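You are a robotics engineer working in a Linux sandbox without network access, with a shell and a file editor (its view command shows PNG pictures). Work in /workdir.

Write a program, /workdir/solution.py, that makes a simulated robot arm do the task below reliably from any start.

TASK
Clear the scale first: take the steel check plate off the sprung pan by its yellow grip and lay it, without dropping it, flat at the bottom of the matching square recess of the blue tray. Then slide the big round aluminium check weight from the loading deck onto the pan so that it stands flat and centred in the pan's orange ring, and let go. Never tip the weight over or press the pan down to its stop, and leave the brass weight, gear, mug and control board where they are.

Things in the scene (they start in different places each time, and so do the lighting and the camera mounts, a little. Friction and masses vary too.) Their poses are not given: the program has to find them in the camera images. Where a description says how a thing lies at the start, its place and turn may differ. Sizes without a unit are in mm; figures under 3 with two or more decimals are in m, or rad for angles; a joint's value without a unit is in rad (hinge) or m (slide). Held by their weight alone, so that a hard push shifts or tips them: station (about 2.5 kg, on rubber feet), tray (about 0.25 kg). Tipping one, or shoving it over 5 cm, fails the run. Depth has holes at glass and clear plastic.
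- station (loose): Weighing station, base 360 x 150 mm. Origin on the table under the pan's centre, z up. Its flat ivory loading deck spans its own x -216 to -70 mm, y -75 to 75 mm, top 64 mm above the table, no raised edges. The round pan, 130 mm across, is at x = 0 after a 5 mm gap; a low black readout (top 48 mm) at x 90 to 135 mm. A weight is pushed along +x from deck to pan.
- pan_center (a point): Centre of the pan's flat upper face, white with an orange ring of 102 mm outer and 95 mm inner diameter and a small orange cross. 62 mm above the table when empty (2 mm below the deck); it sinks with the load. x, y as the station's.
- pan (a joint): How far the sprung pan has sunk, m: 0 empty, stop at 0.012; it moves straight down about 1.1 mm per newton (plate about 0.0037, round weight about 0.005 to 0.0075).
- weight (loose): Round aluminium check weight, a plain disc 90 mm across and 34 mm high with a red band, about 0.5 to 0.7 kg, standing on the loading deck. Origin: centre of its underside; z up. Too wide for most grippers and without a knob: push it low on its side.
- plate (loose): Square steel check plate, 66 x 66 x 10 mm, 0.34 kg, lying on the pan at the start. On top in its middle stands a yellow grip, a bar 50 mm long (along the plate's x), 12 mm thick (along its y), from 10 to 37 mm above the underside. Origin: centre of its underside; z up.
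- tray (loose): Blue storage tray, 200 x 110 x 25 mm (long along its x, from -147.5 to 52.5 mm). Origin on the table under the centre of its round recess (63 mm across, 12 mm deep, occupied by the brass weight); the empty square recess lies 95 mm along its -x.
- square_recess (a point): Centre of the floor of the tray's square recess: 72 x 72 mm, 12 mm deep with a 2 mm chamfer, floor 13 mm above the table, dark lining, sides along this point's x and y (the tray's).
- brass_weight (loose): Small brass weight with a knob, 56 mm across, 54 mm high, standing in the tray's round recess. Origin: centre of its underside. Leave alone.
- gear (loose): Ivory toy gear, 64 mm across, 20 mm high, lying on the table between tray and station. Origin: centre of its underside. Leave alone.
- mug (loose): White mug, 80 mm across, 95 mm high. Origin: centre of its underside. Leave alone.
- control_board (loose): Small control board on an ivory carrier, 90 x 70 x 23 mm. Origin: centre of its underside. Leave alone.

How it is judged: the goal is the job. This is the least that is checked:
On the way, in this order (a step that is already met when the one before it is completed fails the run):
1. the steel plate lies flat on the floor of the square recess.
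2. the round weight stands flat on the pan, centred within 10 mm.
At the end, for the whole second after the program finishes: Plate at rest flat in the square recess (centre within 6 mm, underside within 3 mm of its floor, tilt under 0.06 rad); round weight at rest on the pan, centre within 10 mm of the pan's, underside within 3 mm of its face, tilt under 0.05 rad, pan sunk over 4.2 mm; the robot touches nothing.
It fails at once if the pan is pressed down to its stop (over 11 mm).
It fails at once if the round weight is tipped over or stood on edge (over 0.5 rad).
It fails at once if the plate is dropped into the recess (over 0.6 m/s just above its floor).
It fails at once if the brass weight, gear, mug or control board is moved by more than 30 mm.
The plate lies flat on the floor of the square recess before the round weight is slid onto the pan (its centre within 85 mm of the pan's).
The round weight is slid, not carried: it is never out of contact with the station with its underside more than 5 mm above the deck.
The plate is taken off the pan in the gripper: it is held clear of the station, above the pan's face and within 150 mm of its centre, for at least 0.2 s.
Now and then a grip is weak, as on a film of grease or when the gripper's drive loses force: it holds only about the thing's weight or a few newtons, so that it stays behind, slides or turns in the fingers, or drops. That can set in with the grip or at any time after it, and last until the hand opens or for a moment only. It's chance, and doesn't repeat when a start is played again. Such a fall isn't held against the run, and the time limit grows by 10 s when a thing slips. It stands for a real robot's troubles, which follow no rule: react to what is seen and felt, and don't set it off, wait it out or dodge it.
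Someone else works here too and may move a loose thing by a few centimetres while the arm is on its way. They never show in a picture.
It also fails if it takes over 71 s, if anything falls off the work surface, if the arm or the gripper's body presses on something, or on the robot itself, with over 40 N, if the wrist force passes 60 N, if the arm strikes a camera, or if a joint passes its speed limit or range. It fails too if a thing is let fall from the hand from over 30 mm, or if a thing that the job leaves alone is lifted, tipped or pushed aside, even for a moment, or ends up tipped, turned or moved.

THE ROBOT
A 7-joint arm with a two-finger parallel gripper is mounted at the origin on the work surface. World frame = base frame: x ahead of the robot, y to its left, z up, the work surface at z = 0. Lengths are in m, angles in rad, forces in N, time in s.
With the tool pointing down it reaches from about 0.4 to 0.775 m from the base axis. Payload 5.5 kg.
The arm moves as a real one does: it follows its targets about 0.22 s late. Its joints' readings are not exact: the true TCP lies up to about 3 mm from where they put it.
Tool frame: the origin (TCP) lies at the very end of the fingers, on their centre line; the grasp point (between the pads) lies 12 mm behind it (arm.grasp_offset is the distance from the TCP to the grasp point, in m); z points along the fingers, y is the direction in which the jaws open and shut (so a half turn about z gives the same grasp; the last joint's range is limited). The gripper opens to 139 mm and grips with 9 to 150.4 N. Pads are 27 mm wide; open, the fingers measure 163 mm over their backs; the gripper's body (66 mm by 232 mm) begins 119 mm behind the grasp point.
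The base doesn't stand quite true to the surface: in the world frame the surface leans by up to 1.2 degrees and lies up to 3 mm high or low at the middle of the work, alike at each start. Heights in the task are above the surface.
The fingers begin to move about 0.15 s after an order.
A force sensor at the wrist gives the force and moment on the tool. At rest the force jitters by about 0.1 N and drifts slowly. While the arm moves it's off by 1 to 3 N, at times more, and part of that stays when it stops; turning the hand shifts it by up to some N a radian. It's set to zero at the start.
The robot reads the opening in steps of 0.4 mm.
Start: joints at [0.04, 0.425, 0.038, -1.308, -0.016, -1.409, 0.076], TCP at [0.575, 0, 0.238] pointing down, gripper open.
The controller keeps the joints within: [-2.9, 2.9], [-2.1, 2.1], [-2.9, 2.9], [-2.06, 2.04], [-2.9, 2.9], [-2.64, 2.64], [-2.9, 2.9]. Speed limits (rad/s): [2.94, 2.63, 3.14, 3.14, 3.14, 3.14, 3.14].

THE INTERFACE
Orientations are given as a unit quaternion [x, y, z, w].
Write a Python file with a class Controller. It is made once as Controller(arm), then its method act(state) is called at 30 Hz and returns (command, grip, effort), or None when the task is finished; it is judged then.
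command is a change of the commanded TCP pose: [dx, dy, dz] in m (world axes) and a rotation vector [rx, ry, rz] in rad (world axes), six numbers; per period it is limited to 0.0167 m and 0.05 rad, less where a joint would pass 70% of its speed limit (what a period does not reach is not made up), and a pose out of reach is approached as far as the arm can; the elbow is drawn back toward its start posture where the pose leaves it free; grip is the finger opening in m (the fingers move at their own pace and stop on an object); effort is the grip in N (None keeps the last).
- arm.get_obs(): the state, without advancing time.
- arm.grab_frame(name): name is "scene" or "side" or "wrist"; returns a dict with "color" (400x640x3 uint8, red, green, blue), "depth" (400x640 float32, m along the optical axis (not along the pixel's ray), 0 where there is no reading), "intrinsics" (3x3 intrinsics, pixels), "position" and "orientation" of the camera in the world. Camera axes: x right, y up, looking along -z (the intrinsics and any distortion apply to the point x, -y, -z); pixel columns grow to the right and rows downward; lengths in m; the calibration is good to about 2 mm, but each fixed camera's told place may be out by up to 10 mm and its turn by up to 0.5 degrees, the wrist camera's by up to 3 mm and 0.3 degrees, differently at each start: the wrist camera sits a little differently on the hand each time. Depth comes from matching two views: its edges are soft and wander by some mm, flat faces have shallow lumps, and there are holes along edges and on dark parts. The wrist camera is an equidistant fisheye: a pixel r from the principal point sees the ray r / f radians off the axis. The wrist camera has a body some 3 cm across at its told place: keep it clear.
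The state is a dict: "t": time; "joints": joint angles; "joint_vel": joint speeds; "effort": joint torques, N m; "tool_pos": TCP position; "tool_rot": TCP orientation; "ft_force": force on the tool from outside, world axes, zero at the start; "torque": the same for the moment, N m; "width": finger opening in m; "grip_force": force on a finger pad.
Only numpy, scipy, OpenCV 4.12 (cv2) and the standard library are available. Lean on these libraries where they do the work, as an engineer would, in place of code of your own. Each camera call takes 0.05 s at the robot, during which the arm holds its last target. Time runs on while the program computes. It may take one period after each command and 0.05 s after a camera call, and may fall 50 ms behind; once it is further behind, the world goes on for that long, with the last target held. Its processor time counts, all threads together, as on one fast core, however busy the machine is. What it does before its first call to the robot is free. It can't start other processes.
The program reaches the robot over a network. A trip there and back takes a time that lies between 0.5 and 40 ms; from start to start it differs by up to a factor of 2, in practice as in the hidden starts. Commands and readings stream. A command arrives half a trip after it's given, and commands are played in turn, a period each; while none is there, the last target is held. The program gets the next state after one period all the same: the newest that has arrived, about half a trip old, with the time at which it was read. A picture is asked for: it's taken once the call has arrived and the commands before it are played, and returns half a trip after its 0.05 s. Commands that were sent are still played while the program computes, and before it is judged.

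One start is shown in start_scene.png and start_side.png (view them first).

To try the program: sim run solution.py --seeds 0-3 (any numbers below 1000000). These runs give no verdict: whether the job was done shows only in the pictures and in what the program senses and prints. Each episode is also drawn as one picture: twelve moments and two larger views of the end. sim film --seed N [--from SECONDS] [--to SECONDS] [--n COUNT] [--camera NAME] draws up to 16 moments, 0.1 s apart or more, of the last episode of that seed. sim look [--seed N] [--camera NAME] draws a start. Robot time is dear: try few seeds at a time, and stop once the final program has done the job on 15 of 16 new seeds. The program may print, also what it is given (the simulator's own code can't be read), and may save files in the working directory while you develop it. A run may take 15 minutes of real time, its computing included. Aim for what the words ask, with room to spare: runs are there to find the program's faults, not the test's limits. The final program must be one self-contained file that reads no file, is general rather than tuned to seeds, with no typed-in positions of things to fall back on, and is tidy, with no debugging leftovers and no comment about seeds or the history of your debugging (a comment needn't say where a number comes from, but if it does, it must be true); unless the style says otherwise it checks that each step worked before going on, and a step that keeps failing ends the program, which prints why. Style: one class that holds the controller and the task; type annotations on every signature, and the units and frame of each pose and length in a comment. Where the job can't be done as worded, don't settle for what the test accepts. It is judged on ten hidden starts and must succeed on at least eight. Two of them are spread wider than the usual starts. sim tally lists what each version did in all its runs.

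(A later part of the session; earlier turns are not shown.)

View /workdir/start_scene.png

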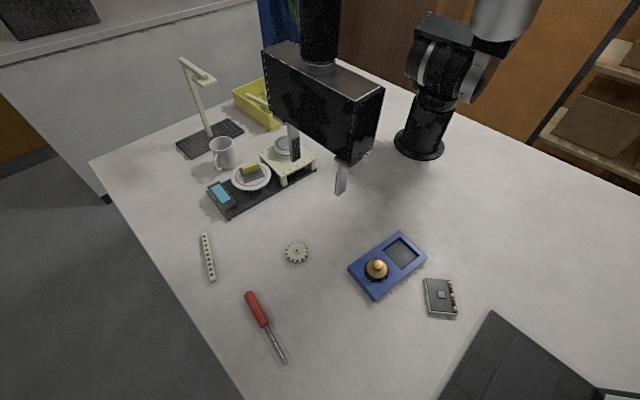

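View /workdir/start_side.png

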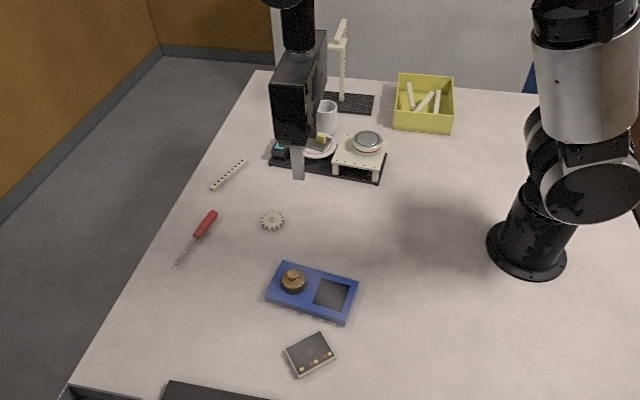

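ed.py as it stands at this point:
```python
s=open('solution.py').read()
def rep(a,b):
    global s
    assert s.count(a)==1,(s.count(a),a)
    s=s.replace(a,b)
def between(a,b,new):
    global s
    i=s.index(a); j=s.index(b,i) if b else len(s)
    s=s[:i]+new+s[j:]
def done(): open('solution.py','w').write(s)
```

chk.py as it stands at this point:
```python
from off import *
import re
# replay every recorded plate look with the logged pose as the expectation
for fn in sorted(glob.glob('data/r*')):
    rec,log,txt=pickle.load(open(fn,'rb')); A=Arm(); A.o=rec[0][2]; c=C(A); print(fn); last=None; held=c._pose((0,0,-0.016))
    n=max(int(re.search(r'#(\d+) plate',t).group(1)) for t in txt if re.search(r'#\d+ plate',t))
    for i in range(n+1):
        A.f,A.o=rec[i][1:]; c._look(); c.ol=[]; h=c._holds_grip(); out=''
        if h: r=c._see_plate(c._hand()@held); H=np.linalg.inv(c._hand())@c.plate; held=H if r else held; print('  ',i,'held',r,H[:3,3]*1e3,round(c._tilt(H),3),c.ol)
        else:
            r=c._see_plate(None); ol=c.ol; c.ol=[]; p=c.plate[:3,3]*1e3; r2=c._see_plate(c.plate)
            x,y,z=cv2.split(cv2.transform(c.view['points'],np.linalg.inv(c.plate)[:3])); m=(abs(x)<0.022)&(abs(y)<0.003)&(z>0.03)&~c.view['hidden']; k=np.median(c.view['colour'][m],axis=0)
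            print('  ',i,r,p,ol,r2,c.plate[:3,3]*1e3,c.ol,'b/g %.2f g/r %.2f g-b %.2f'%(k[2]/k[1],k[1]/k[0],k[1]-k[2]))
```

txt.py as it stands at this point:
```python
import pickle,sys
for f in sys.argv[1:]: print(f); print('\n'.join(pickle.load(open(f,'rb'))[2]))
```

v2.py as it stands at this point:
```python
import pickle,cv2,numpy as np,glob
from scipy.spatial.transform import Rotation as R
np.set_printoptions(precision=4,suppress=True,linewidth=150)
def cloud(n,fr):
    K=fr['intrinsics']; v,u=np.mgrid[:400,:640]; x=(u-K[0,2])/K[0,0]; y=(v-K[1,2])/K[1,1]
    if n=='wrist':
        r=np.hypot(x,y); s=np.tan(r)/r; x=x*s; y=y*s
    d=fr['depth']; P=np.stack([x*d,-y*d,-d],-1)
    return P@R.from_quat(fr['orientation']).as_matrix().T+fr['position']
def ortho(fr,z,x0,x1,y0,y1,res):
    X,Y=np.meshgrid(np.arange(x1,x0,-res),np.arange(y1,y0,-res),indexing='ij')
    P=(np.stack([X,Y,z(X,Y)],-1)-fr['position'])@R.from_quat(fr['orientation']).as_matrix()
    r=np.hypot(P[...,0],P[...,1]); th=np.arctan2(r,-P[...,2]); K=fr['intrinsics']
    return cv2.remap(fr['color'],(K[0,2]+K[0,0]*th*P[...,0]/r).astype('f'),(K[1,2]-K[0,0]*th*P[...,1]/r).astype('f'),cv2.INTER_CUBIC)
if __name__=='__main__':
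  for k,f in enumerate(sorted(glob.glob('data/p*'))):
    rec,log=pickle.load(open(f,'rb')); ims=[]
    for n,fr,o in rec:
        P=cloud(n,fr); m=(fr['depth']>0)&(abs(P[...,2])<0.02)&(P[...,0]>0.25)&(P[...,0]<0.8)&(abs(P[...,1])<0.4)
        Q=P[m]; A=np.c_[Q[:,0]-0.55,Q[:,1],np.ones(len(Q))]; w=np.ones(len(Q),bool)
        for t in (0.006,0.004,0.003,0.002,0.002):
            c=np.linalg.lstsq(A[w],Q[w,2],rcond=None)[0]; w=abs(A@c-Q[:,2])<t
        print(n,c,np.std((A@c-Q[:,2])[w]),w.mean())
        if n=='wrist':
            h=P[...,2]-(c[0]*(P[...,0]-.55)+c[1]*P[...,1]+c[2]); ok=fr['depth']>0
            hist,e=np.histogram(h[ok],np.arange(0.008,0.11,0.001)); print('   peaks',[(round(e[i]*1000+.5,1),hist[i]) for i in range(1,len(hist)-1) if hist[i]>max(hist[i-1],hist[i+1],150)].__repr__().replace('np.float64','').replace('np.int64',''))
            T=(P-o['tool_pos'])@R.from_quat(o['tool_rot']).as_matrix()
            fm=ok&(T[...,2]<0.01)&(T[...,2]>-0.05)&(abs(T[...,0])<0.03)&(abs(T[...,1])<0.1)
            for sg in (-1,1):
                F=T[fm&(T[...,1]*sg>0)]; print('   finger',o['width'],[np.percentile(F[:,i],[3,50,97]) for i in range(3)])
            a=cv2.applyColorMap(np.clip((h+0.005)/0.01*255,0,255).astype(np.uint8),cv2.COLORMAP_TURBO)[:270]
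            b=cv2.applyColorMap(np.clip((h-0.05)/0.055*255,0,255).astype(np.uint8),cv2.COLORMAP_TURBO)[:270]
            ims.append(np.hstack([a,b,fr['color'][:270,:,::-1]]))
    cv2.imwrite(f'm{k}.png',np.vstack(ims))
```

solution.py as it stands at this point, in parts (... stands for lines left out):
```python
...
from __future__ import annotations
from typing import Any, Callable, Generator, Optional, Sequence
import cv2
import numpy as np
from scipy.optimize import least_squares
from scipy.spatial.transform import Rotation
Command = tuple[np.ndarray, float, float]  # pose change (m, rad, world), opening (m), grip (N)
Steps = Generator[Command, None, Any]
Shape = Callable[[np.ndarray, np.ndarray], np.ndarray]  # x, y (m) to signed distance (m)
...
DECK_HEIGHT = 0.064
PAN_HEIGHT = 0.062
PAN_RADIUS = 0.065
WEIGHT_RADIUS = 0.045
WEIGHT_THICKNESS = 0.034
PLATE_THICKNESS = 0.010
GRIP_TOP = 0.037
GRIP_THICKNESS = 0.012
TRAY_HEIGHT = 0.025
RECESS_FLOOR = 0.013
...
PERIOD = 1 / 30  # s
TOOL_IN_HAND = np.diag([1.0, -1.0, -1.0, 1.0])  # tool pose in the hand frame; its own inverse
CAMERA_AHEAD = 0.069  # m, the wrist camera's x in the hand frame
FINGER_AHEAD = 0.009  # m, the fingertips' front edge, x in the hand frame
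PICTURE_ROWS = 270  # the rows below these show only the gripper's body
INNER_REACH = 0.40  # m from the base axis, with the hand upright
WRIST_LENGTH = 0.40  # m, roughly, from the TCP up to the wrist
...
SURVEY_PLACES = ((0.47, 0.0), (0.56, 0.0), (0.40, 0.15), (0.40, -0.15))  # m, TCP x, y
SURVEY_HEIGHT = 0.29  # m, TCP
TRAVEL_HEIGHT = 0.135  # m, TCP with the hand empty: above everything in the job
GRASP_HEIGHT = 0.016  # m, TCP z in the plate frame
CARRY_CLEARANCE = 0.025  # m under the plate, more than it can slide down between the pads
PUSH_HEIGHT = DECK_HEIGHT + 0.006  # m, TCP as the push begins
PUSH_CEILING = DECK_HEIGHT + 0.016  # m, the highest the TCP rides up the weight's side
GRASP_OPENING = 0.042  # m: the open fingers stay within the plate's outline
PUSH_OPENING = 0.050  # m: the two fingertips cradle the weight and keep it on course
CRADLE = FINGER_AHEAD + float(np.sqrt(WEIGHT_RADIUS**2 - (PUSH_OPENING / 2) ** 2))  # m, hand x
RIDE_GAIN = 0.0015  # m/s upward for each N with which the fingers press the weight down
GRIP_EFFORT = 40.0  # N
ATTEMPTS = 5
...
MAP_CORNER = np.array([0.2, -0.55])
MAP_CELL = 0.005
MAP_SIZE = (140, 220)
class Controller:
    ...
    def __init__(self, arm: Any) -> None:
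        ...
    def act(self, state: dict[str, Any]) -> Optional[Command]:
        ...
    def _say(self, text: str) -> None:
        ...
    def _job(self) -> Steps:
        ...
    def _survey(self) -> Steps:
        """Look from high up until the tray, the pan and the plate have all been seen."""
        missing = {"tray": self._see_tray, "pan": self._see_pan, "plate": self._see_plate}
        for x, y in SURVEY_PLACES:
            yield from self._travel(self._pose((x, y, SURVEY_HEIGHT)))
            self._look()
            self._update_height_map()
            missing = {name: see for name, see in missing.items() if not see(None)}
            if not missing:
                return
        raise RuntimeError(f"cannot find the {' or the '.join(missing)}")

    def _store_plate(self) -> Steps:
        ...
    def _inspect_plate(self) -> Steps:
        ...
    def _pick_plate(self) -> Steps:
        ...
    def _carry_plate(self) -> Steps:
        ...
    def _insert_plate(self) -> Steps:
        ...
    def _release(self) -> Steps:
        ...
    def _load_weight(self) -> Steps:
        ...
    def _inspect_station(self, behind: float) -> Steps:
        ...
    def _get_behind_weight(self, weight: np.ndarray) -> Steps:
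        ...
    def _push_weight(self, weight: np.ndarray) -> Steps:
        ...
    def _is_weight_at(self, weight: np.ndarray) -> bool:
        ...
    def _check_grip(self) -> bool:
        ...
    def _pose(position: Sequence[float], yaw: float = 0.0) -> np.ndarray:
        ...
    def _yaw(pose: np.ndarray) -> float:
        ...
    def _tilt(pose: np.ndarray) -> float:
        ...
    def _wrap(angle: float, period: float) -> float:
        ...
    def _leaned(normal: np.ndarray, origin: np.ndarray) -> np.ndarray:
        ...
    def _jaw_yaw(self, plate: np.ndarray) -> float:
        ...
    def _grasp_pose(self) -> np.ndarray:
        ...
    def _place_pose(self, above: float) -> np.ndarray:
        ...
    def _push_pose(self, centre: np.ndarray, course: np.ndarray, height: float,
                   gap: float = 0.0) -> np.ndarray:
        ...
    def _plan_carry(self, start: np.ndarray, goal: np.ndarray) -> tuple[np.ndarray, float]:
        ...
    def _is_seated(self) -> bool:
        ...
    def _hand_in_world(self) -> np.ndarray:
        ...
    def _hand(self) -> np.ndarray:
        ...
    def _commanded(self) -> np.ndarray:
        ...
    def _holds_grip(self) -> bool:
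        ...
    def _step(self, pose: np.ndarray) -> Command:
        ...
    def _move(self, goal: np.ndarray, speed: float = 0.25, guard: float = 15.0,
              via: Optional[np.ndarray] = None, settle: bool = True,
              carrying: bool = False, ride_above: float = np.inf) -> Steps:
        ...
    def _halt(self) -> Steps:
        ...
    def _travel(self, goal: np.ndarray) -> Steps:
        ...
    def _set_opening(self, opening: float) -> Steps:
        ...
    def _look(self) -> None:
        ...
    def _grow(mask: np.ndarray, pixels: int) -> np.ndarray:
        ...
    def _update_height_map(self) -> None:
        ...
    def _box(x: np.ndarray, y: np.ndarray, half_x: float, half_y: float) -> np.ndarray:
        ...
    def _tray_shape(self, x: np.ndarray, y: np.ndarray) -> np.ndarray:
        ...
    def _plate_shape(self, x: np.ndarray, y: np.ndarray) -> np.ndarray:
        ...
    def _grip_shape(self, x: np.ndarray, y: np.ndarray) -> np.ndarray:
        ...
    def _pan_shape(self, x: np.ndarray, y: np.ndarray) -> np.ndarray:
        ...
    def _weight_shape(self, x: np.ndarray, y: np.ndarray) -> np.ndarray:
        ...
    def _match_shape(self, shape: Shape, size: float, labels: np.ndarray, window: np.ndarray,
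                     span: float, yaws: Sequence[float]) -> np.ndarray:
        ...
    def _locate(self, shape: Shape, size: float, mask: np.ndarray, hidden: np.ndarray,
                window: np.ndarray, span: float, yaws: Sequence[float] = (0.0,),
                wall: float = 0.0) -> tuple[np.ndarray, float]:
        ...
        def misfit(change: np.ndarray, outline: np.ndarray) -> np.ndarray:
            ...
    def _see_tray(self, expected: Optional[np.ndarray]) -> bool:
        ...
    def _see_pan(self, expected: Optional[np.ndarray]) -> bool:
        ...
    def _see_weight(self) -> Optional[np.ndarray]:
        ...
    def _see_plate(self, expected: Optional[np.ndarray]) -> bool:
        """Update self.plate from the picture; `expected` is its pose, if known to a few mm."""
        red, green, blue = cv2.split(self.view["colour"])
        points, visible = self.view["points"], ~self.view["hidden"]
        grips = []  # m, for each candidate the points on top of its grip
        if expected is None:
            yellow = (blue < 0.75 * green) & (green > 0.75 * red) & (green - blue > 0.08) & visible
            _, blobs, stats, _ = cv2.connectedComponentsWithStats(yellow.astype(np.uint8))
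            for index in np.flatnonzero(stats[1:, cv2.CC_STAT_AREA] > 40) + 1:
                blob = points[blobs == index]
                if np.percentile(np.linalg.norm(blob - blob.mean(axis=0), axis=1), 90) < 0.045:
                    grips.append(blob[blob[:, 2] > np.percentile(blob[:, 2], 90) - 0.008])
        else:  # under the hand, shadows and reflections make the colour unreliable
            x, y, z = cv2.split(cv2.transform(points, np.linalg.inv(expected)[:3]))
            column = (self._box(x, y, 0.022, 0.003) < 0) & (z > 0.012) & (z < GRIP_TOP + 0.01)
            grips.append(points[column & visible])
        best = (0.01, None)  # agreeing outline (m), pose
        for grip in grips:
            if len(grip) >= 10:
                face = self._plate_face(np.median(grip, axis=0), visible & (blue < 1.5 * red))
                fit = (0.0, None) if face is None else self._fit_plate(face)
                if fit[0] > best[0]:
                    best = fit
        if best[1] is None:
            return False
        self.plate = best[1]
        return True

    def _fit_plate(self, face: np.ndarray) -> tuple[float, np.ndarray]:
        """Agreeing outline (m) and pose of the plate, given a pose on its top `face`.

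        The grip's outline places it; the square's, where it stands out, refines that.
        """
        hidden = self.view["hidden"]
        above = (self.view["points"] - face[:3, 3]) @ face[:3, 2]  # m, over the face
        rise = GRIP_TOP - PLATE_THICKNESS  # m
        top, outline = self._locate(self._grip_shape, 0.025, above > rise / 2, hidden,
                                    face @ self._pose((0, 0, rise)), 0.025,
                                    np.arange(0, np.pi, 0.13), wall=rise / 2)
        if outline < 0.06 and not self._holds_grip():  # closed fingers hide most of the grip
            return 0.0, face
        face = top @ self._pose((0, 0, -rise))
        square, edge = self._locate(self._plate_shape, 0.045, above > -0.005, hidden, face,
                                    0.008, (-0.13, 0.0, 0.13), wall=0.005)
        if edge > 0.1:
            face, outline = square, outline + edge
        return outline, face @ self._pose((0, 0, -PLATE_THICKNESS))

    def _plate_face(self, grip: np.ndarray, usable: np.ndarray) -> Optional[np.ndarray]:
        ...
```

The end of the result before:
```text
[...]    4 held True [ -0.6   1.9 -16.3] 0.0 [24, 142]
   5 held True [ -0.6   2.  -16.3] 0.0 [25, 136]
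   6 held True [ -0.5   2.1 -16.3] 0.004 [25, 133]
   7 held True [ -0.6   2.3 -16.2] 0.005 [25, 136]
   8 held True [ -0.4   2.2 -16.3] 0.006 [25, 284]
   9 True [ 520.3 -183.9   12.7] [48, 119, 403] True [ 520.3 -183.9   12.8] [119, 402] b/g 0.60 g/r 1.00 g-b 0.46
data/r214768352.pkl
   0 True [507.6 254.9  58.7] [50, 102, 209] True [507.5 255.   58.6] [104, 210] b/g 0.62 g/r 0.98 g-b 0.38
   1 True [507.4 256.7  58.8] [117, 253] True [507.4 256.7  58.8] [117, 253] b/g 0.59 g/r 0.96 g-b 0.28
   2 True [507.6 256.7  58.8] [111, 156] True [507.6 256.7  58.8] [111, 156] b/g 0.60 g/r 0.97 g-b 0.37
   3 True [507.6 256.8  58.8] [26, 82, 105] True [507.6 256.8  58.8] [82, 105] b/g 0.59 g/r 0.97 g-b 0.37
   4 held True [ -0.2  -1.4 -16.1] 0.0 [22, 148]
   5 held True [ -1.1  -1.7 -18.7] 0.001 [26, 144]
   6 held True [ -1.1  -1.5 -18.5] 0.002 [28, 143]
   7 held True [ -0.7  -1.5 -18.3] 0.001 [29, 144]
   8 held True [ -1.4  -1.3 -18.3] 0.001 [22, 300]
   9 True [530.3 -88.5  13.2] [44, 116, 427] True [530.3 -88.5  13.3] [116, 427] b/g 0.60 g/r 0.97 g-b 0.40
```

```bash
cd /workdir; python3 - <<'E'
from ed import *
rep('''            yellow = (blue < 0.75 * green) & (green > 0.75 * red) & (green - blue > 0.08) & visible
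            _, blobs, stats, _ = cv2.connectedComponentsWithStats(yellow.astype(np.uint8))
''','''            ridge = cv2.morphologyEx(points[..., 2], cv2.MORPH_TOPHAT, np.ones((31, 31), np.uint8))
            yellow = (blue < 0.88 * green) & (green > 0.7 * red) & (ridge > 0.015) & visible
            _, blobs, stats, _ = cv2.connectedComponentsWithStats(yellow.astype(np.uint8))
''')
rep("        best = (0.01, None)  # agreeing outline (m), pose","        # The grip's outline that must be seen (m); closed fingers hide most of it.\n        least = 0.075 if expected is None else 0.0 if self._holds_grip() else 0.05\n        best = (0.01, None)  # agreeing outline (m), pose")
rep("self._fit_plate(face)","self._fit_plate(face, least)")
rep("def _fit_plate(self, face: np.ndarray)","def _fit_plate(self, face: np.ndarray, least: float)")
rep("The grip's outline places it; the square's, where it stands out, refines that.","The grip's outline, of which at `least` this much (m) must agree, places it; the\n        square's outline, where it stands out, refines that.")
rep("if outline < 0.06 and not self._holds_grip():  # closed fingers hide most of the grip","if outline < least:")
rep("        if edge > 0.1:","        if edge > 0.1 and (self._holds_grip() or np.linalg.norm((square - face)[:3, 3]) < 0.003):")
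done()
E
OMP_NUM_THREADS=1 python3 chk.py | grep -v held | cut -c1-110
cat devtail.py > fault.py; cat >> fault.py <<'E'

_Dev=Controller
class Controller(_Dev):
    """FAULT: ('drop', share of the carry), ('stay',), ('rim',), ('stale',), ('lean',), ('over',), ('osc',)"""
    n_move=0; loose=0; used=False
    def act(s,st):
        r=super().act(st)
        if r is not None and s.loose>0:
            s.loose-=1; return r[0],0.018,r[2]
        return r
    def _move(s,goal,*a,**k):
        g=super()._move(goal,*a,**k); p0=s._hand()[:2,3]; 
        try:
            while True:
                c=next(g)
                if not s.used and FAULT[0]=='drop' and k.get('carrying') and np.linalg.norm(s._hand()[:2,3]-p0)>FAULT[1]*np.linalg.norm(goal[:2,3]-p0):
                    s.used=True; s.loose=6; print('inject at',s.state['t'])
                yield c
        except StopIteration as e: return e.value
E
cat > gf.sh <<'E'
#!/bin/bash
cd /workdir; (cat solution.py; echo "FAULT=$2"; cat fault.py) > dev_$1.py; sim run dev_$1.py --seeds $1
E
chmod +x gf.sh; mv data/r* old/; ./gf.sh 12 "('drop',0.05)"; ./gf.sh 13 "('drop',0.4)"; ./gf.sh 14 "('drop',0.8)"
```

```text
data/r214696340.pkl
   0 True [558.  -62.4  58.3] [105, 236, 52] True [558.1 -62.4  58.5] [104, 234] b/g 0.62 g/r 0.92 g-b 0.36
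   1 True [559.4 -63.5  58.5] [115, 257] True [559.4 -63.5  58.6] [115, 257] b/g 0.59 g/r 0.92 g-b 0.37
   2 True [558.4 -63.3  58.7] [44, 96, 121] True [558.4 -63.3  58.7] [96, 121] b/g 0.59 g/r 0.91 g-b 0.35
   3 True [558.9 -63.3  58.6] [38, 78, 104] True [558.9 -63.3  58.6] [78, 104] b/g 0.59 g/r 0.91 g-b 0.35
   6 True [558.8 -62.6  58.6] [43, 117, 252] True [558.8 -62.6  58.6] [117, 252] b/g 0.59 g/r 0.92 g-b 0.37
   7 True [558.7 -63.2  58.6] [39, 99, 119] True [558.7 -63.2  58.6] [99, 119] b/g 0.59 g/r 0.91 g-b 0.35
   8 True [559.  -62.8  58.6] [44, 77, 106] True [559.  -62.8  58.6] [77, 106] b/g 0.59 g/r 0.92 g-b 0.35
   14 True [443.5 178.5  13.2] [54, 42, 117, 294] True [443.4 178.4  13.3] [117, 298] b/g 0.60 g/r 0.92 g-b 0.
data/r214696343.pkl
   0 True [ 569.9 -250.3   58.6] [50, 103, 229] True [ 569.9 -250.3   58.6] [103, 229] b/g 0.63 g/r 0.88 g-b 0
   1 True [ 572.6 -251.6   58.6] [113, 250] True [ 572.6 -251.6   58.6] [113, 250] b/g 0.61 g/r 0.88 g-b 0.32
   2 True [ 572.9 -251.2   58.6] [85, 113] True [ 572.8 -251.2   58.6] [85, 114] b/g 0.60 g/r 0.86 g-b 0.20
   3 False [ 572.8 -251.2   58.6] [67] True [ 573.5 -251.4   58.5] [67, 97] b/g 0.59 g/r 0.85 g-b 0.19
   9 True [544.9 279.3  13.3] [47, 114, 445] True [544.8 279.3  13.2] [114, 442] b/g 0.62 g/r 0.90 g-b 0.36
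data/r214696350.pkl
   0 True [579.5 235.6  58.8] [94, 195, 52] True [579.4 235.7  59. ] [94, 197] b/g 0.61 g/r 0.91 g-b 0.35
   1 True [578.8 238.9  58.6] [118, 256] True [578.8 238.9  58.6] [118, 256] b/g 0.58 g/r 0.91 g-b 0.31
   2 True [579.5 238.5  58.5] [30, 102, 137] True [579.5 238.5  58.6] [102, 137] b/g 0.60 g/r 0.91 g-b 0.31
   3 True [579.6 238.8  58.6] [78, 105] True [579.6 238.8  58.6] [78, 105] b/g 0.59 g/r 0.91 g-b 0.31
   9 True [ 443.6 -108.4   12.8] [45, 113, 401] True [ 443.6 -108.3   12.9] [113, 411] b/g 0.60 g/r 0.92 g-b 0
data/r214696352.pkl
   0 True [647.6 133.2  58.8] [101, 218, 51] True [647.5 133.1  58.9] [102, 223] b/g 0.63 g/r 0.92 g-b 0.34
   1 True [648.4 134.5  58.7] [43, 117, 258] True [648.4 134.5  58.7] [117, 258] b/g 0.62 g/r 0.91 g-b 0.29
   2 True [649.4 134.   58.6] [39, 91, 117] True [649.4 134.   58.6] [91, 117] b/g 0.61 g/r 0.91 g-b 0.34
   3 False [649.4 134.   58.6] [44, 69] True [649.8 133.9  58.7] [69, 99] b/g 0.61 g/r 0.92 g-b 0.32
   9 True [474.8 -44.2  12.9] [42, 112, 299] True [474.8 -44.2  12.9] [112, 300] b/g 0.63 g/r 0.92 g-b 0.34
data/r214755403.pkl
   0 True [567.  174.3  58.9] [47, 104, 210] True [567.  174.2  59. ] [104, 209] b/g 0.62 g/r 0.94 g-b 0.36
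   1 True [568.8 177.6  58.9] [116, 259] True [568.8 177.6  58.9] [116, 258] b/g 0.59 g/r 0.94 g-b 0.38
   2 True [568.6 177.1  59. ] [101, 121] True [568.6 177.1  59. ] [101, 120] b/g 0.59 g/r 0.94 g-b 0.37
   3 True [568.9 177.7  58.9] [80, 102] True [568.9 177.7  58.9] [80, 102] b/g 0.58 g/r 0.94 g-b 0.38
   9 True [ 571.2 -116.7   13.2] [51, 115, 411, 12] True [ 571.1 -116.7   13.1] [115, 412] b/g 0.60 g/r 0.95 g
data/r214755954.pkl
   0 True [ 560.6 -221.4   58.9] [47, 95, 200] True [ 560.6 -221.4   58.9] [95, 200] b/g 0.74 g/r 0.89 g-b 0.1
   1 True [ 560.9 -218.5   58.9] [115, 255, 47] True [ 560.9 -218.5   59. ] [115, 254] b/g 0.72 g/r 0.88 g-b 0
   2 True [ 560.8 -218.8   58.9] [98, 116] True [ 560.8 -218.8   58.9] [98, 116] b/g 0.67 g/r 0.88 g-b 0.29
   3 True [ 560.7 -217.9   58.8] [76, 98] True [ 560.7 -217.9   58.8] [76, 98] b/g 0.65 g/r 0.88 g-b 0.30
   9 True [589.2 204.7  12.9] [42, 120, 431] True [589.2 204.7  13. ] [120, 430] b/g 0.67 g/r 0.88 g-b 0.31
data/r214757409.pkl
   0 True [615.2  83.5  58.3] [52, 113, 242] True [615.2  83.5  58.3] [113, 242] b/g 0.61 g/r 1.00 g-b 0.44
   1 True [621.1  84.7  58.3] [118, 259] True [621.1  84.7  58.3] [118, 259] b/g 0.58 g/r 0.97 g-b 0.37
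   2 True [621.7  83.9  58.2] [103, 129] True [621.7  83.9  58.2] [103, 129] b/g 0.58 g/r 0.97 g-b 0.30
   3 True [622.   83.8  58.1] [78, 101] True [622.   83.8  58.1] [78, 101] b/g 0.58 g/r 0.98 g-b 0.30
   9 True [ 520.3 -183.9   12.7] [47, 119, 402] True [ 520.3 -183.9   12.8] [119, 402] b/g 0.60 g/r 1.00 g-b 0
data/r214768352.pkl
   0 True [507.6 254.9  58.8] [51, 102, 209] True [507.6 254.9  58.7] [102, 209] b/g 0.62 g/r 0.98 g-b 0.39
   1 True [507.4 256.7  58.8] [117, 253] True [507.4 256.7  58.8] [117, 253] b/g 0.59 g/r 0.96 g-b 0.28
   2 True [507.6 256.7  58.8] [111, 156] True [507.7 256.6  58.9] [111, 156] b/g 0.60 g/r 0.97 g-b 0.37
   3 True [507.6 256.8  58.8] [9, 26, 82, 105] True [507.6 256.8  58.8] [82, 105] b/g 0.59 g/r 0.97 g-b 0.37
   9 True [530.3 -88.5  13.2] [44, 116, 427] True [530.3 -88.5  13.3] [116, 427] b/g 0.60 g/r 0.97 g-b 0.40
seed 12: ran (23.6 s, 1.27 s of it while the program computed)
  peaks (forces smoothed over 0.04 s; joint_speed as a share of its limit): {'wrist_N': 5.67, 'joint_speed': 0.25}
  printed:
    data/r214986862.pkl
      6.7 s  the plate slid in the fingers as it was lifted
    inject at 12.7333
     13.3 s  the plate slipped out on the way
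     22.2 s  giving up: cannot find the plate
seed 12 drawn, picture: /workdir/pics/film_15_12.png
1 run
seed 13: ran (39.39 s, 1.43 s of it while the program computed)
  peaks (forces smoothed over 0.04 s; joint_speed as a share of its limit): {'wrist_N': 8.36, 'joint_speed': 0.27}
  printed:
    data/r215038150.pkl
    inject at 8.6
      9.2 s  the plate slipped out on the way
     23.9 s  the plate lies in the recess
     38.0 s  weight 0.8 mm off centre, pan sunk 6.8 mm
     38.0 s  done
seed 13 drawn, picture: /workdir/pics/film_16_13.png
1 run
seed 14: ran (39.03 s, 1.34 s of it while the program computed)
  peaks (forces smoothed over 0.04 s; joint_speed as a share of its limit): {'wrist_N': 5.65, 'joint_speed': 0.29}
  printed:
    data/r215113239.pkl
    inject at 8.7
      9.3 s  the plate slipped out on the way
     23.6 s  the plate lies in the recess
     37.6 s  weight 1.2 mm off centre, pan sunk 7.1 mm
     37.6 s  done
seed 14 drawn, picture: /workdir/pics/film_17_14.png
1 run
```

```bash
cd /workdir; python3 txt.py data/r214986862.pkl; python3 txt.py data/r215038150.pkl data/r215113239.pkl | grep -v move | grep -E "pkl|plate|tray|SAY"; sim film --seed 12 --from 12.4 --to 14 --n 12 --camera side
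```

View /workdir/pics/film_15_12.png

```text
data/r214986862.pkl
 1.17 #-1   move True 1.17s to [470.   0. 290.] yaw 0.0 tilt 0.000 err [ 1.  -0.2 -1.5] dF 3.2
 1.22 #0 tray True [479.5 131.7  13. ] yaw -13.5 tilt 0.000
 1.22 #0 pan True [ 531.1 -155.3]
 1.22 #0 plate True [ 539.3 -155.8   58.8] yaw 161.6 tilt 0.000
 3.15 #0   move True 1.93s to [ 506.5 -144.9  135. ] yaw -18.4 tilt 0.000 err [0.2 0.5 0.6] dF 3.4
 3.21 #1 plate True [ 541.4 -156.    58.8] yaw 161.6 tilt 0.000
 4.27 #1   move True 1.06s to [ 541.4 -156.   104.8] yaw -18.4 tilt 0.000 err [-0.2  0.1  0.8] dF 2.2
 4.32 #2 plate True [ 541.8 -155.9   58.7] yaw 161.2 tilt 0.000
 5.37 #2   move True 1.05s to [ 541.8 -155.9   74.7] yaw -18.8 tilt 0.000 err [-0.  -0.   0.8] dF 1.3
 5.42 #3 plate True [ 542.2 -155.9   58.8] yaw 161.6 tilt 0.000
 5.93 #4 plate True [ 542.  -155.6   58.5] yaw 161.1 tilt 0.000
 5.93 #4 held True [  0.1   0.4 -16. ] yaw 0.0 tilt 0.001 w 0.0117 gf 40.0
 6.66 #4   move True 0.72s to [ 541.8 -156.    88.5] yaw -18.8 tilt 0.001 err [ 0.2 -0.1 -0.7] dF 3.3
 6.71 #5 plate True [ 541.1 -155.4   61. ] yaw 161.4 tilt 0.000
 6.71 #5 held True [ -0.9   0.4 -26.9] yaw 0.0 tilt 0.000 w 0.0117 gf 23.7
 6.71 #5 SAY the plate slid in the fingers as it was lifted
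 6.89 #5   move True 0.18s to [ 541.9 -156.1   87.5] yaw -18.8 tilt 0.000 err [-0.2  0.   0.6] dF 0.4
 7.79 #5   move True 0.40s to [ 541.9 -156.2  117.7] yaw -18.8 tilt 0.001 err [ -0.1  -0.  -14.7] dF 1.4
 7.86 #5   move True 0.07s to [ 541.9 -156.2  135. ] yaw -18.8 tilt 0.001 err [  0.5  -0.2 -26. ] dF 0.5
 8.59 #5   move True 0.73s to [ 509.1 -144.9  135. ] yaw -18.8 tilt 0.000 err [ 0.3 -0.3 -0.7] dF 3.1
 8.64 #6 plate True [ 540.5 -155.5   58.8] yaw 160.5 tilt 0.000
 8.64 #6 tray False [479.5 131.7  13. ] yaw -13.5 tilt 0.000
 9.58 #6   move True 0.94s to [ 540.5 -155.5  104.8] yaw -19.5 tilt 0.000 err [-0.8  0.1  0.9] dF 2.5
 9.64 #7 plate True [ 540.6 -155.7   58.8] yaw 160.8 tilt 0.000
10.72 #7   move True 1.08s to [ 540.6 -155.7   74.8] yaw -19.2 tilt 0.000 err [ 0.  -0.2  0.7] dF 1.2
10.78 #8 plate True [ 541.7 -155.4   58.8] yaw 161.2 tilt 0.000
11.28 #9 plate True [ 541.  -155.6   58.7] yaw 161.3 tilt 0.000
11.28 #9 held True [  0.2   0.3 -16.2] yaw 0.0 tilt 0.000 w 0.0117 gf 40.0
12.02 #9   move True 0.73s to [ 540.7 -155.8   88.8] yaw -19.2 tilt 0.000 err [ 0.2  0.  -0.8] dF 3.9
12.07 #10 plate True [ 541.4 -155.2   71.9] yaw 161.0 tilt 0.000
12.07 #10 held True [  0.4   0.7 -16.4] yaw 0.0 tilt 0.000 w 0.0117 gf 40.0
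12.33 #10   move True 0.26s to [ 540.7 -155.8  102.9] yaw -19.2 tilt 0.000 err [ -0.7   0.1 -12. ] dF 1.3
13.30 #10   move False 0.97s to [478.9 131.1 102.9] yaw -13.5 tilt 0.000 err [  58.3 -210.1    1. ] dF 9.2
13.35 #11 held False [  0.4   0.7 -16.4] yaw 0.0 tilt 0.000 w 0.0004 gf 0.0
13.35 #11 SAY the plate slipped out on the way
14.28 #11   move True 0.40s to [537.1 -87.1 133.6] yaw -17.9 tilt 0.000 err [ -0.4   0.5 -15.6] dF 2.2
15.02 #11   move True 0.73s to [504.1 -71.4 135. ] yaw -19.2 tilt 0.000 err [ 0.4 -0.5 -0.3] dF 3.4
15.07 #12 plate False [536.7 -82.8  71.9] yaw -19.2 tilt 0.000
15.07 #12 plate False [536.7 -82.8  71.9] yaw -19.2 tilt 0.000
16.60 #12   move True 1.53s to [470.   0. 290.] yaw 0.0 tilt 0.000 err [ 0.1 -0.3 -0.7] dF 2.8
16.66 #13 tray True [479.7 131.6  13. ] yaw -13.5 tilt 0.000
16.66 #13 pan True [ 530.8 -156.6]
16.66 #13 plate False [536.7 -82.8  71.9] yaw -19.2 tilt 0.000
18.04 #13   move True 1.38s to [560.   0. 290.] yaw 0.0 tilt 0.000 err [-0.3  0.1  0.6] dF 2.7
18.09 #14 plate False [536.7 -82.8  71.9] yaw -19.2 tilt 0.000
19.98 #14   move True 1.89s to [400. 150. 290.] yaw 0.0 tilt 0.000 err [-0.3 -0.6 -0.1] dF 2.8
20.03 #15 plate False [536.7 -82.8  71.9] yaw -19.2 tilt 0.000
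22.18 #15   move True 2.15s to [ 400. -150.  290.] yaw 0.0 tilt 0.000 err [0.6 0.3 0.1] dF 2.7
22.24 #16 plate False [536.7 -82.8  71.9] yaw -19.2 tilt 0.000
22.24 #16 SAY giving up: cannot find the plate
data/r215038150.pkl
 1.40 #0 tray True [599.4 199.8  13. ] yaw -17.5 tilt 0.000
 1.40 #0 plate True [ 559.1 -250.6   59.3] yaw 171.9 tilt 0.000
 3.79 #1 plate True [ 559.7 -247.7   59.2] yaw 172.9 tilt 0.000
 4.76 #2 plate True [ 560.  -248.1   59.2] yaw 172.6 tilt 0.000
 5.90 #3 plate True [ 559.4 -247.8   59.1] yaw 172.4 tilt 0.000
 6.40 #4 plate True [ 559.1 -250.1   59. ] yaw 172.7 tilt 0.000
 7.22 #5 plate True [ 559.1 -250.7   72.4] yaw 173.1 tilt 0.000
 9.23 #6 SAY the plate slipped out on the way
10.89 #7 plate True [ 5.879e+02 -5.200e+00  1.000e-01] yaw 167.1 tilt 0.000
10.89 #7 tray True [599.1 199.8  13. ] yaw -17.5 tilt 0.000
12.28 #8 plate True [587.6  -4.9   0. ] yaw 167.5 tilt 0.000
13.43 #9 plate True [587.4  -4.6   0. ] yaw 167.4 tilt 0.000
13.97 #10 plate True [ 5.864e+02 -7.000e+00 -1.000e-01] yaw 167.7 tilt 0.000
14.73 #11 plate True [586.8  -7.2  13.5] yaw 168.1 tilt 0.000
17.46 #12 plate True [599.4 198.6  53.6] yaw 162.5 tilt 0.000
17.46 #12 tray True [598.4 201.7  13. ] yaw -17.8 tilt 0.000
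18.33 #13 plate True [598.2 202.1  32.5] yaw 161.9 tilt 0.000
18.33 #13 tray True [598.4 200.9  13. ] yaw -17.4 tilt 0.000
21.73 #14 plate True [612.6 196.3  13.1] yaw 162.4 tilt 0.000
23.88 #15 plate True [598.  200.   13.1] yaw 161.8 tilt 0.000
23.88 #15 tray True [597.5 200.7  13. ] yaw -17.5 tilt 0.000
23.88 #15 SAY the plate lies in the recess
37.99 #23 SAY weight 0.8 mm off centre, pan sunk 6.8 mm
37.99 #23 SAY done
data/r215113239.pkl
 1.38 #0 tray True [592.7  99.8  13. ] yaw 7.4 tilt 0.000
 1.38 #0 plate True [ 555.3 -248.5   58.8] yaw 142.3 tilt 0.000
 3.68 #1 plate True [ 556.8 -244.9   58.8] yaw 142.3 tilt 0.000
 4.62 #2 plate True [ 556.4 -245.5   58.9] yaw 143.4 tilt 0.000
 5.71 #3 plate True [ 557.  -245.8   58.8] yaw 143.0 tilt 0.000
 6.16 #4 plate True [ 556.4 -246.4   58.6] yaw 142.8 tilt 0.000
 6.88 #5 plate True [ 556.6 -246.5   72. ] yaw 142.8 tilt 0.000
 9.32 #6 SAY the plate slipped out on the way
11.81 #7 plate True [588.4  98.8  18.9] yaw 7.4 tilt 0.181
11.81 #7 tray True [592.7 102.   13. ] yaw 7.4 tilt 0.000
13.49 #8 plate True [590.   94.   19.1] yaw 7.0 tilt 0.193
14.66 #9 plate True [591.5  96.9  18.7] yaw 1.8 tilt 0.184
15.12 #10 plate True [590.7  93.6  19. ] yaw 7.0 tilt 0.189
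15.88 #11 plate True [591.5  93.7  32.5] yaw 7.0 tilt 0.189
17.06 #12 plate True [592.2 102.2  52.9] yaw 7.7 tilt 0.000
17.06 #12 tray True [592.7  99.   13. ] yaw 7.6 tilt 0.000
18.03 #13 plate True [593.1  99.   32.6] yaw 7.6 tilt 0.000
18.03 #13 tray True [592.8  99.7  13. ] yaw 7.2 tilt 0.000
21.46 #14 plate True [592.1  99.5  13. ] yaw 7.0 tilt 0.000
23.60 #15 plate True [592.6 100.1  13. ] yaw 7.8 tilt 0.000
23.60 #15 tray True [592.4  99.6  13. ] yaw 7.3 tilt 0.000
23.60 #15 SAY the plate lies in the recess
37.62 #23 SAY weight 1.2 mm off centre, pan sunk 7.1 mm
37.62 #23 SAY done
picture: /workdir/pics/part_0_12.png
```

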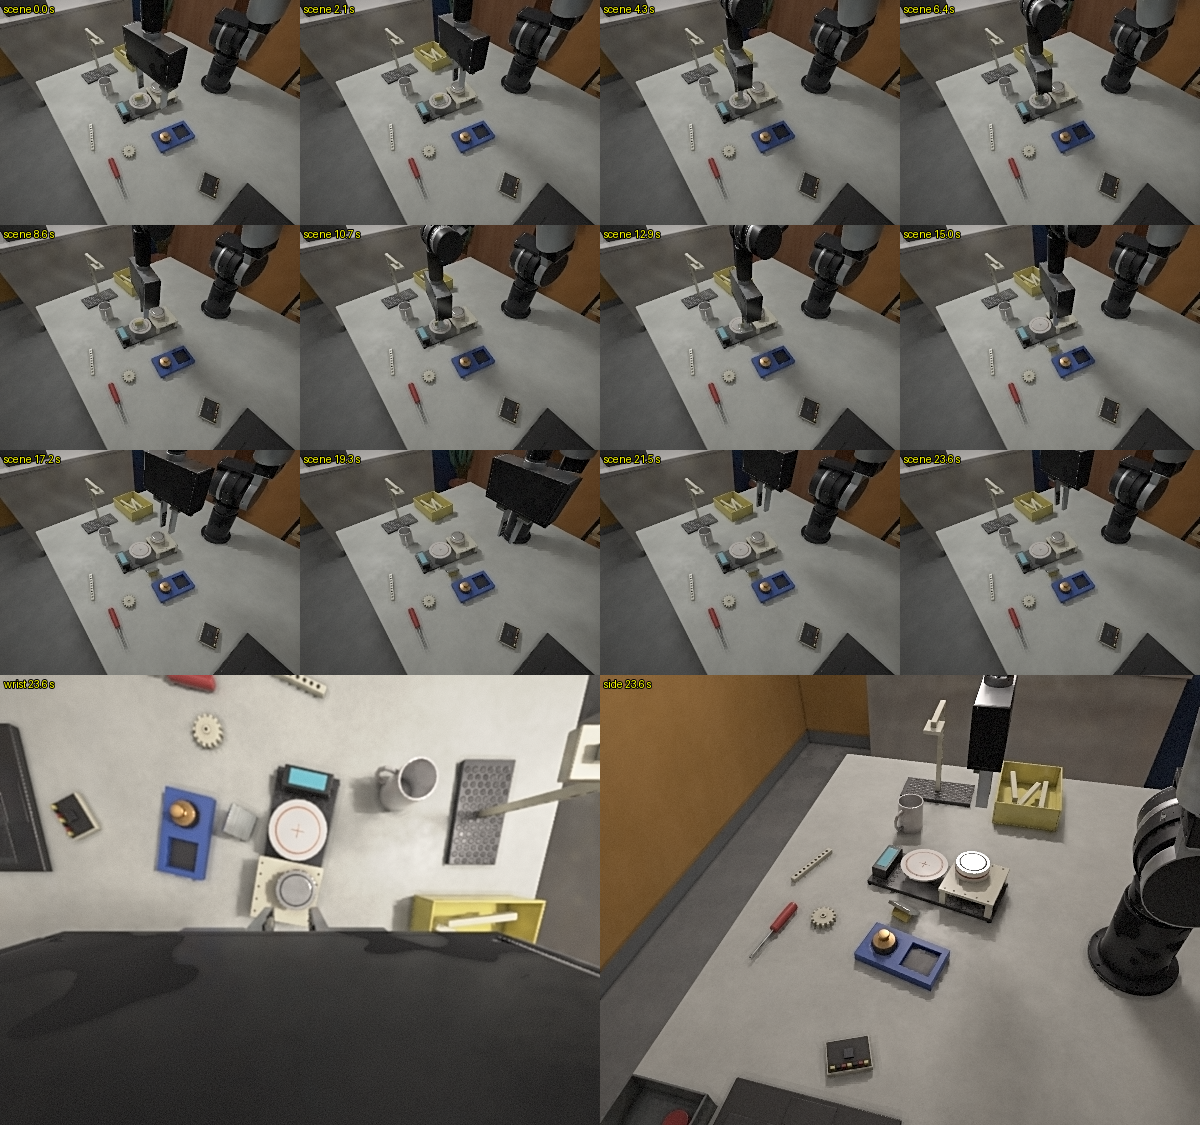

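```bash
cd /workdir; python3 - <<'E'
from ed import *
rep("        if edge > 0.1 and (self._holds_grip() or np.linalg.norm((square - face)[:3, 3]) < 0.003):",
'''        x, y, _ = cv2.split(cv2.transform(self.view["points"], np.linalg.inv(square)[:3]))
        around = above[(np.abs(self._plate_shape(x, y) - 0.010) < 0.005) & ~hidden]  # m
        if edge > 0.1 and np.count_nonzero(around < -0.005) > 0.6 * around.size:''')
rep('''raise RuntimeError(f"cannot find the {' or the '.join(missing)}")''','''raise RuntimeError(f"cannot find the {' or the '.join(missing)} the right way up")''')
done()
E
cat >> fault.py <<'E'
    seen=0; seenw=0; pushes=0
    def _survey(s):
        yield from super()._survey()
        if FAULT[0]=='stale':
            s.recess=s.recess@s._pose((0.03,-0.025,0),0.2); s.plate=s.plate@s._pose((0.02,0.025,0),0.2); s.pan=s.pan+[0.03,-0.02]
    def _inspect_plate(s):
        yield from super()._inspect_plate(); s.seen+=1
        if FAULT[0]=='stale' and s.seen==1: s.plate=s.plate@s._pose((0.01,0.025,0))
    def _inspect_station(s,behind):
        w=yield from super()._inspect_station(behind); s.seenw+=1
        return w+[0.02,0.02,0] if FAULT[0]=='stale' and s.seenw==1 else w
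    def _place_pose(s,above):
        p=super()._place_pose(above)
        if FAULT[0]=='rim' and above==0.003 and not s.used:
            s.used=True; p=s._pose((0.009,0.009,0))@p
        return p
    def _push_weight(s,w):
        s.pushes+=1; s.inpush=True
        r=yield from super()._push_weight(w); s.inpush=False
        return r
    inpush=False
    def _see_pan(s,e):
        r=super()._see_pan(e)
        if r and FAULT[0]=='rim' and s.inpush and s.pushes==1: s.pan=s.pan+[0.008,0.001]
        return r
    def _step(s,pose):
        if FAULT[0]=='osc' and s.inpush and 0.061<np.linalg.norm(s._hand()[:2,3]-s.pan)<0.078: s.arm.grab_frame('wrist')
        return super()._step(pose)
if FAULT[0]=='stale': INNER_REACH=0.50
E
python3 - <<'E'
import pickle,numpy as np
rec,log,_=pickle.load(open('/workdir/data/r214986862.pkl','rb'))
print([(round(s['t'],2),round(s['grip_force'],1),round(s['ft_force'][2],1)) for s,p in log if 5.8<s['t']<7].__repr__().replace('np.float64',''))
E
mv data/r* old/; ./gf.sh 15 "('stale',)"; ./gf.sh 16 "('rim',)"; ./gf.sh 6 "('osc',)"
```

```text
[(5.81, 40.0, (0.2)), (5.84, 40.0, (0.2)), (5.88, 40.0, (0.3)), (6.03, 24.4, (0.4)), (6.06, 23.8, (0.5)), (6.09, 23.7, (0.5)), (6.12, 23.7, (0.4)), (6.16, 23.7, (0.0)), (6.19, 23.7, (-0.1)), (6.22, 23.7, (-1.3)), (6.26, 23.7, (-2.0)), (6.29, 23.7, (-2.4)), (6.33, 23.7, (-2.8)), (6.36, 23.7, (-2.6)), (6.39, 23.7, (-2.0)), (6.42, 23.7, (-2.5)), (6.46, 23.7, (-2.1)), (6.49, 23.7, (-1.9)), (6.53, 23.7, (-1.7)), (6.56, 23.7, (-1.8)), (6.59, 23.7, (-1.9)), (6.62, 23.7, (-1.8)), (6.66, 23.7, (-1.6)), (6.79, 23.7, (-1.7)), (6.83, 23.7, (-1.7)), (6.86, 23.7, (-1.7)), (6.89, 23.7, (-1.8)), (6.92, 23.7, (-1.6)), (6.96, 23.7, (-1.7)), (6.99, 23.7, (-1.6))]
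seed 15: ran (41.19 s, 1.67 s of it while the program computed)
  peaks (forces smoothed over 0.04 s; joint_speed as a share of its limit): {'wrist_N': 23.73, 'joint_speed': 0.4}
  printed:
    data/r215225080.pkl
      5.8 s  the plate has been moved
     22.0 s  the plate lies in the recess
     26.1 s  the weight has been moved
     27.7 s  weight 124.6 mm off centre, pan sunk -2.0 mm
     39.8 s  weight 1.0 mm off centre, pan sunk 6.1 mm
     39.8 s  done
seed 15 drawn, picture: /workdir/pics/film_18_15.png
1 run
seed 16: ran (51.66 s, 1.48 s of it while the program computed)
  peaks (forces smoothed over 0.04 s; joint_speed as a share of its limit): {'wrist_N': 7.81, 'joint_speed': 0.25}
  printed:
    data/r215323040.pkl
     14.2 s  the plate stopped short of the floor
     21.0 s  the plate lies in the recess
     35.4 s  weight 8.0 mm off centre, pan sunk 7.2 mm
     37.0 s  the weight has been moved
     38.9 s  weight 8.6 mm off centre, pan sunk 7.1 mm
     40.8 s  the weight has been moved
     42.7 s  weight 8.4 mm off centre, pan sunk 7.2 mm
     44.6 s  the weight has been moved
     46.5 s  weight 8.6 mm off centre, pan sunk 7.1 mm
     48.4 s  the weight has been moved
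     50.2 s  weight 8.1 mm off centre, pan sunk 7.1 mm
     50.2 s  giving up: the weight would not stand in the middle of the pan
seed 16 drawn, picture: /workdir/pics/film_19_16.png
1 run
seed 6: stopped at 32.27 s: the program stopped with an error, or used up its computing time (32.27 s, 1.16 s of it while the program computed)
  peaks (forces smoothed over 0.04 s; joint_speed as a share of its limit): {'wrist_N': 11.96, 'joint_speed': 0.32}
  printed:
    Traceback (most recent call last):
      File "/workdir/dev_6.py", line 824, in act
        r=super().act(st)
      File "/workdir/dev_6.py", line 800, in act
        if r is None or len(s.log)%300==0: s.dump()
                                           ~~~~~~^^
      File "/workdir/dev_6.py", line 795, in dump
        def dump(s): pickle.dump((s.arm.rec,s.log,s.txt),open(s.name,'wb'))
                     ~~~~~~~~~~~^^^^^^^^^^^^^^^^^^^^^^^^^^^^^^^^^^^^^^^^^^^
    OSError: [Errno 27] File too large
    data/r215415423.pkl
     16.7 s  the plate lies in the recess
     32.3 s  weight 1.0 mm off centre, pan sunk 7.4 mm
     32.3 s  done
seed 6 drawn, picture: /workdir/pics/film_20_6.png
1 run
```

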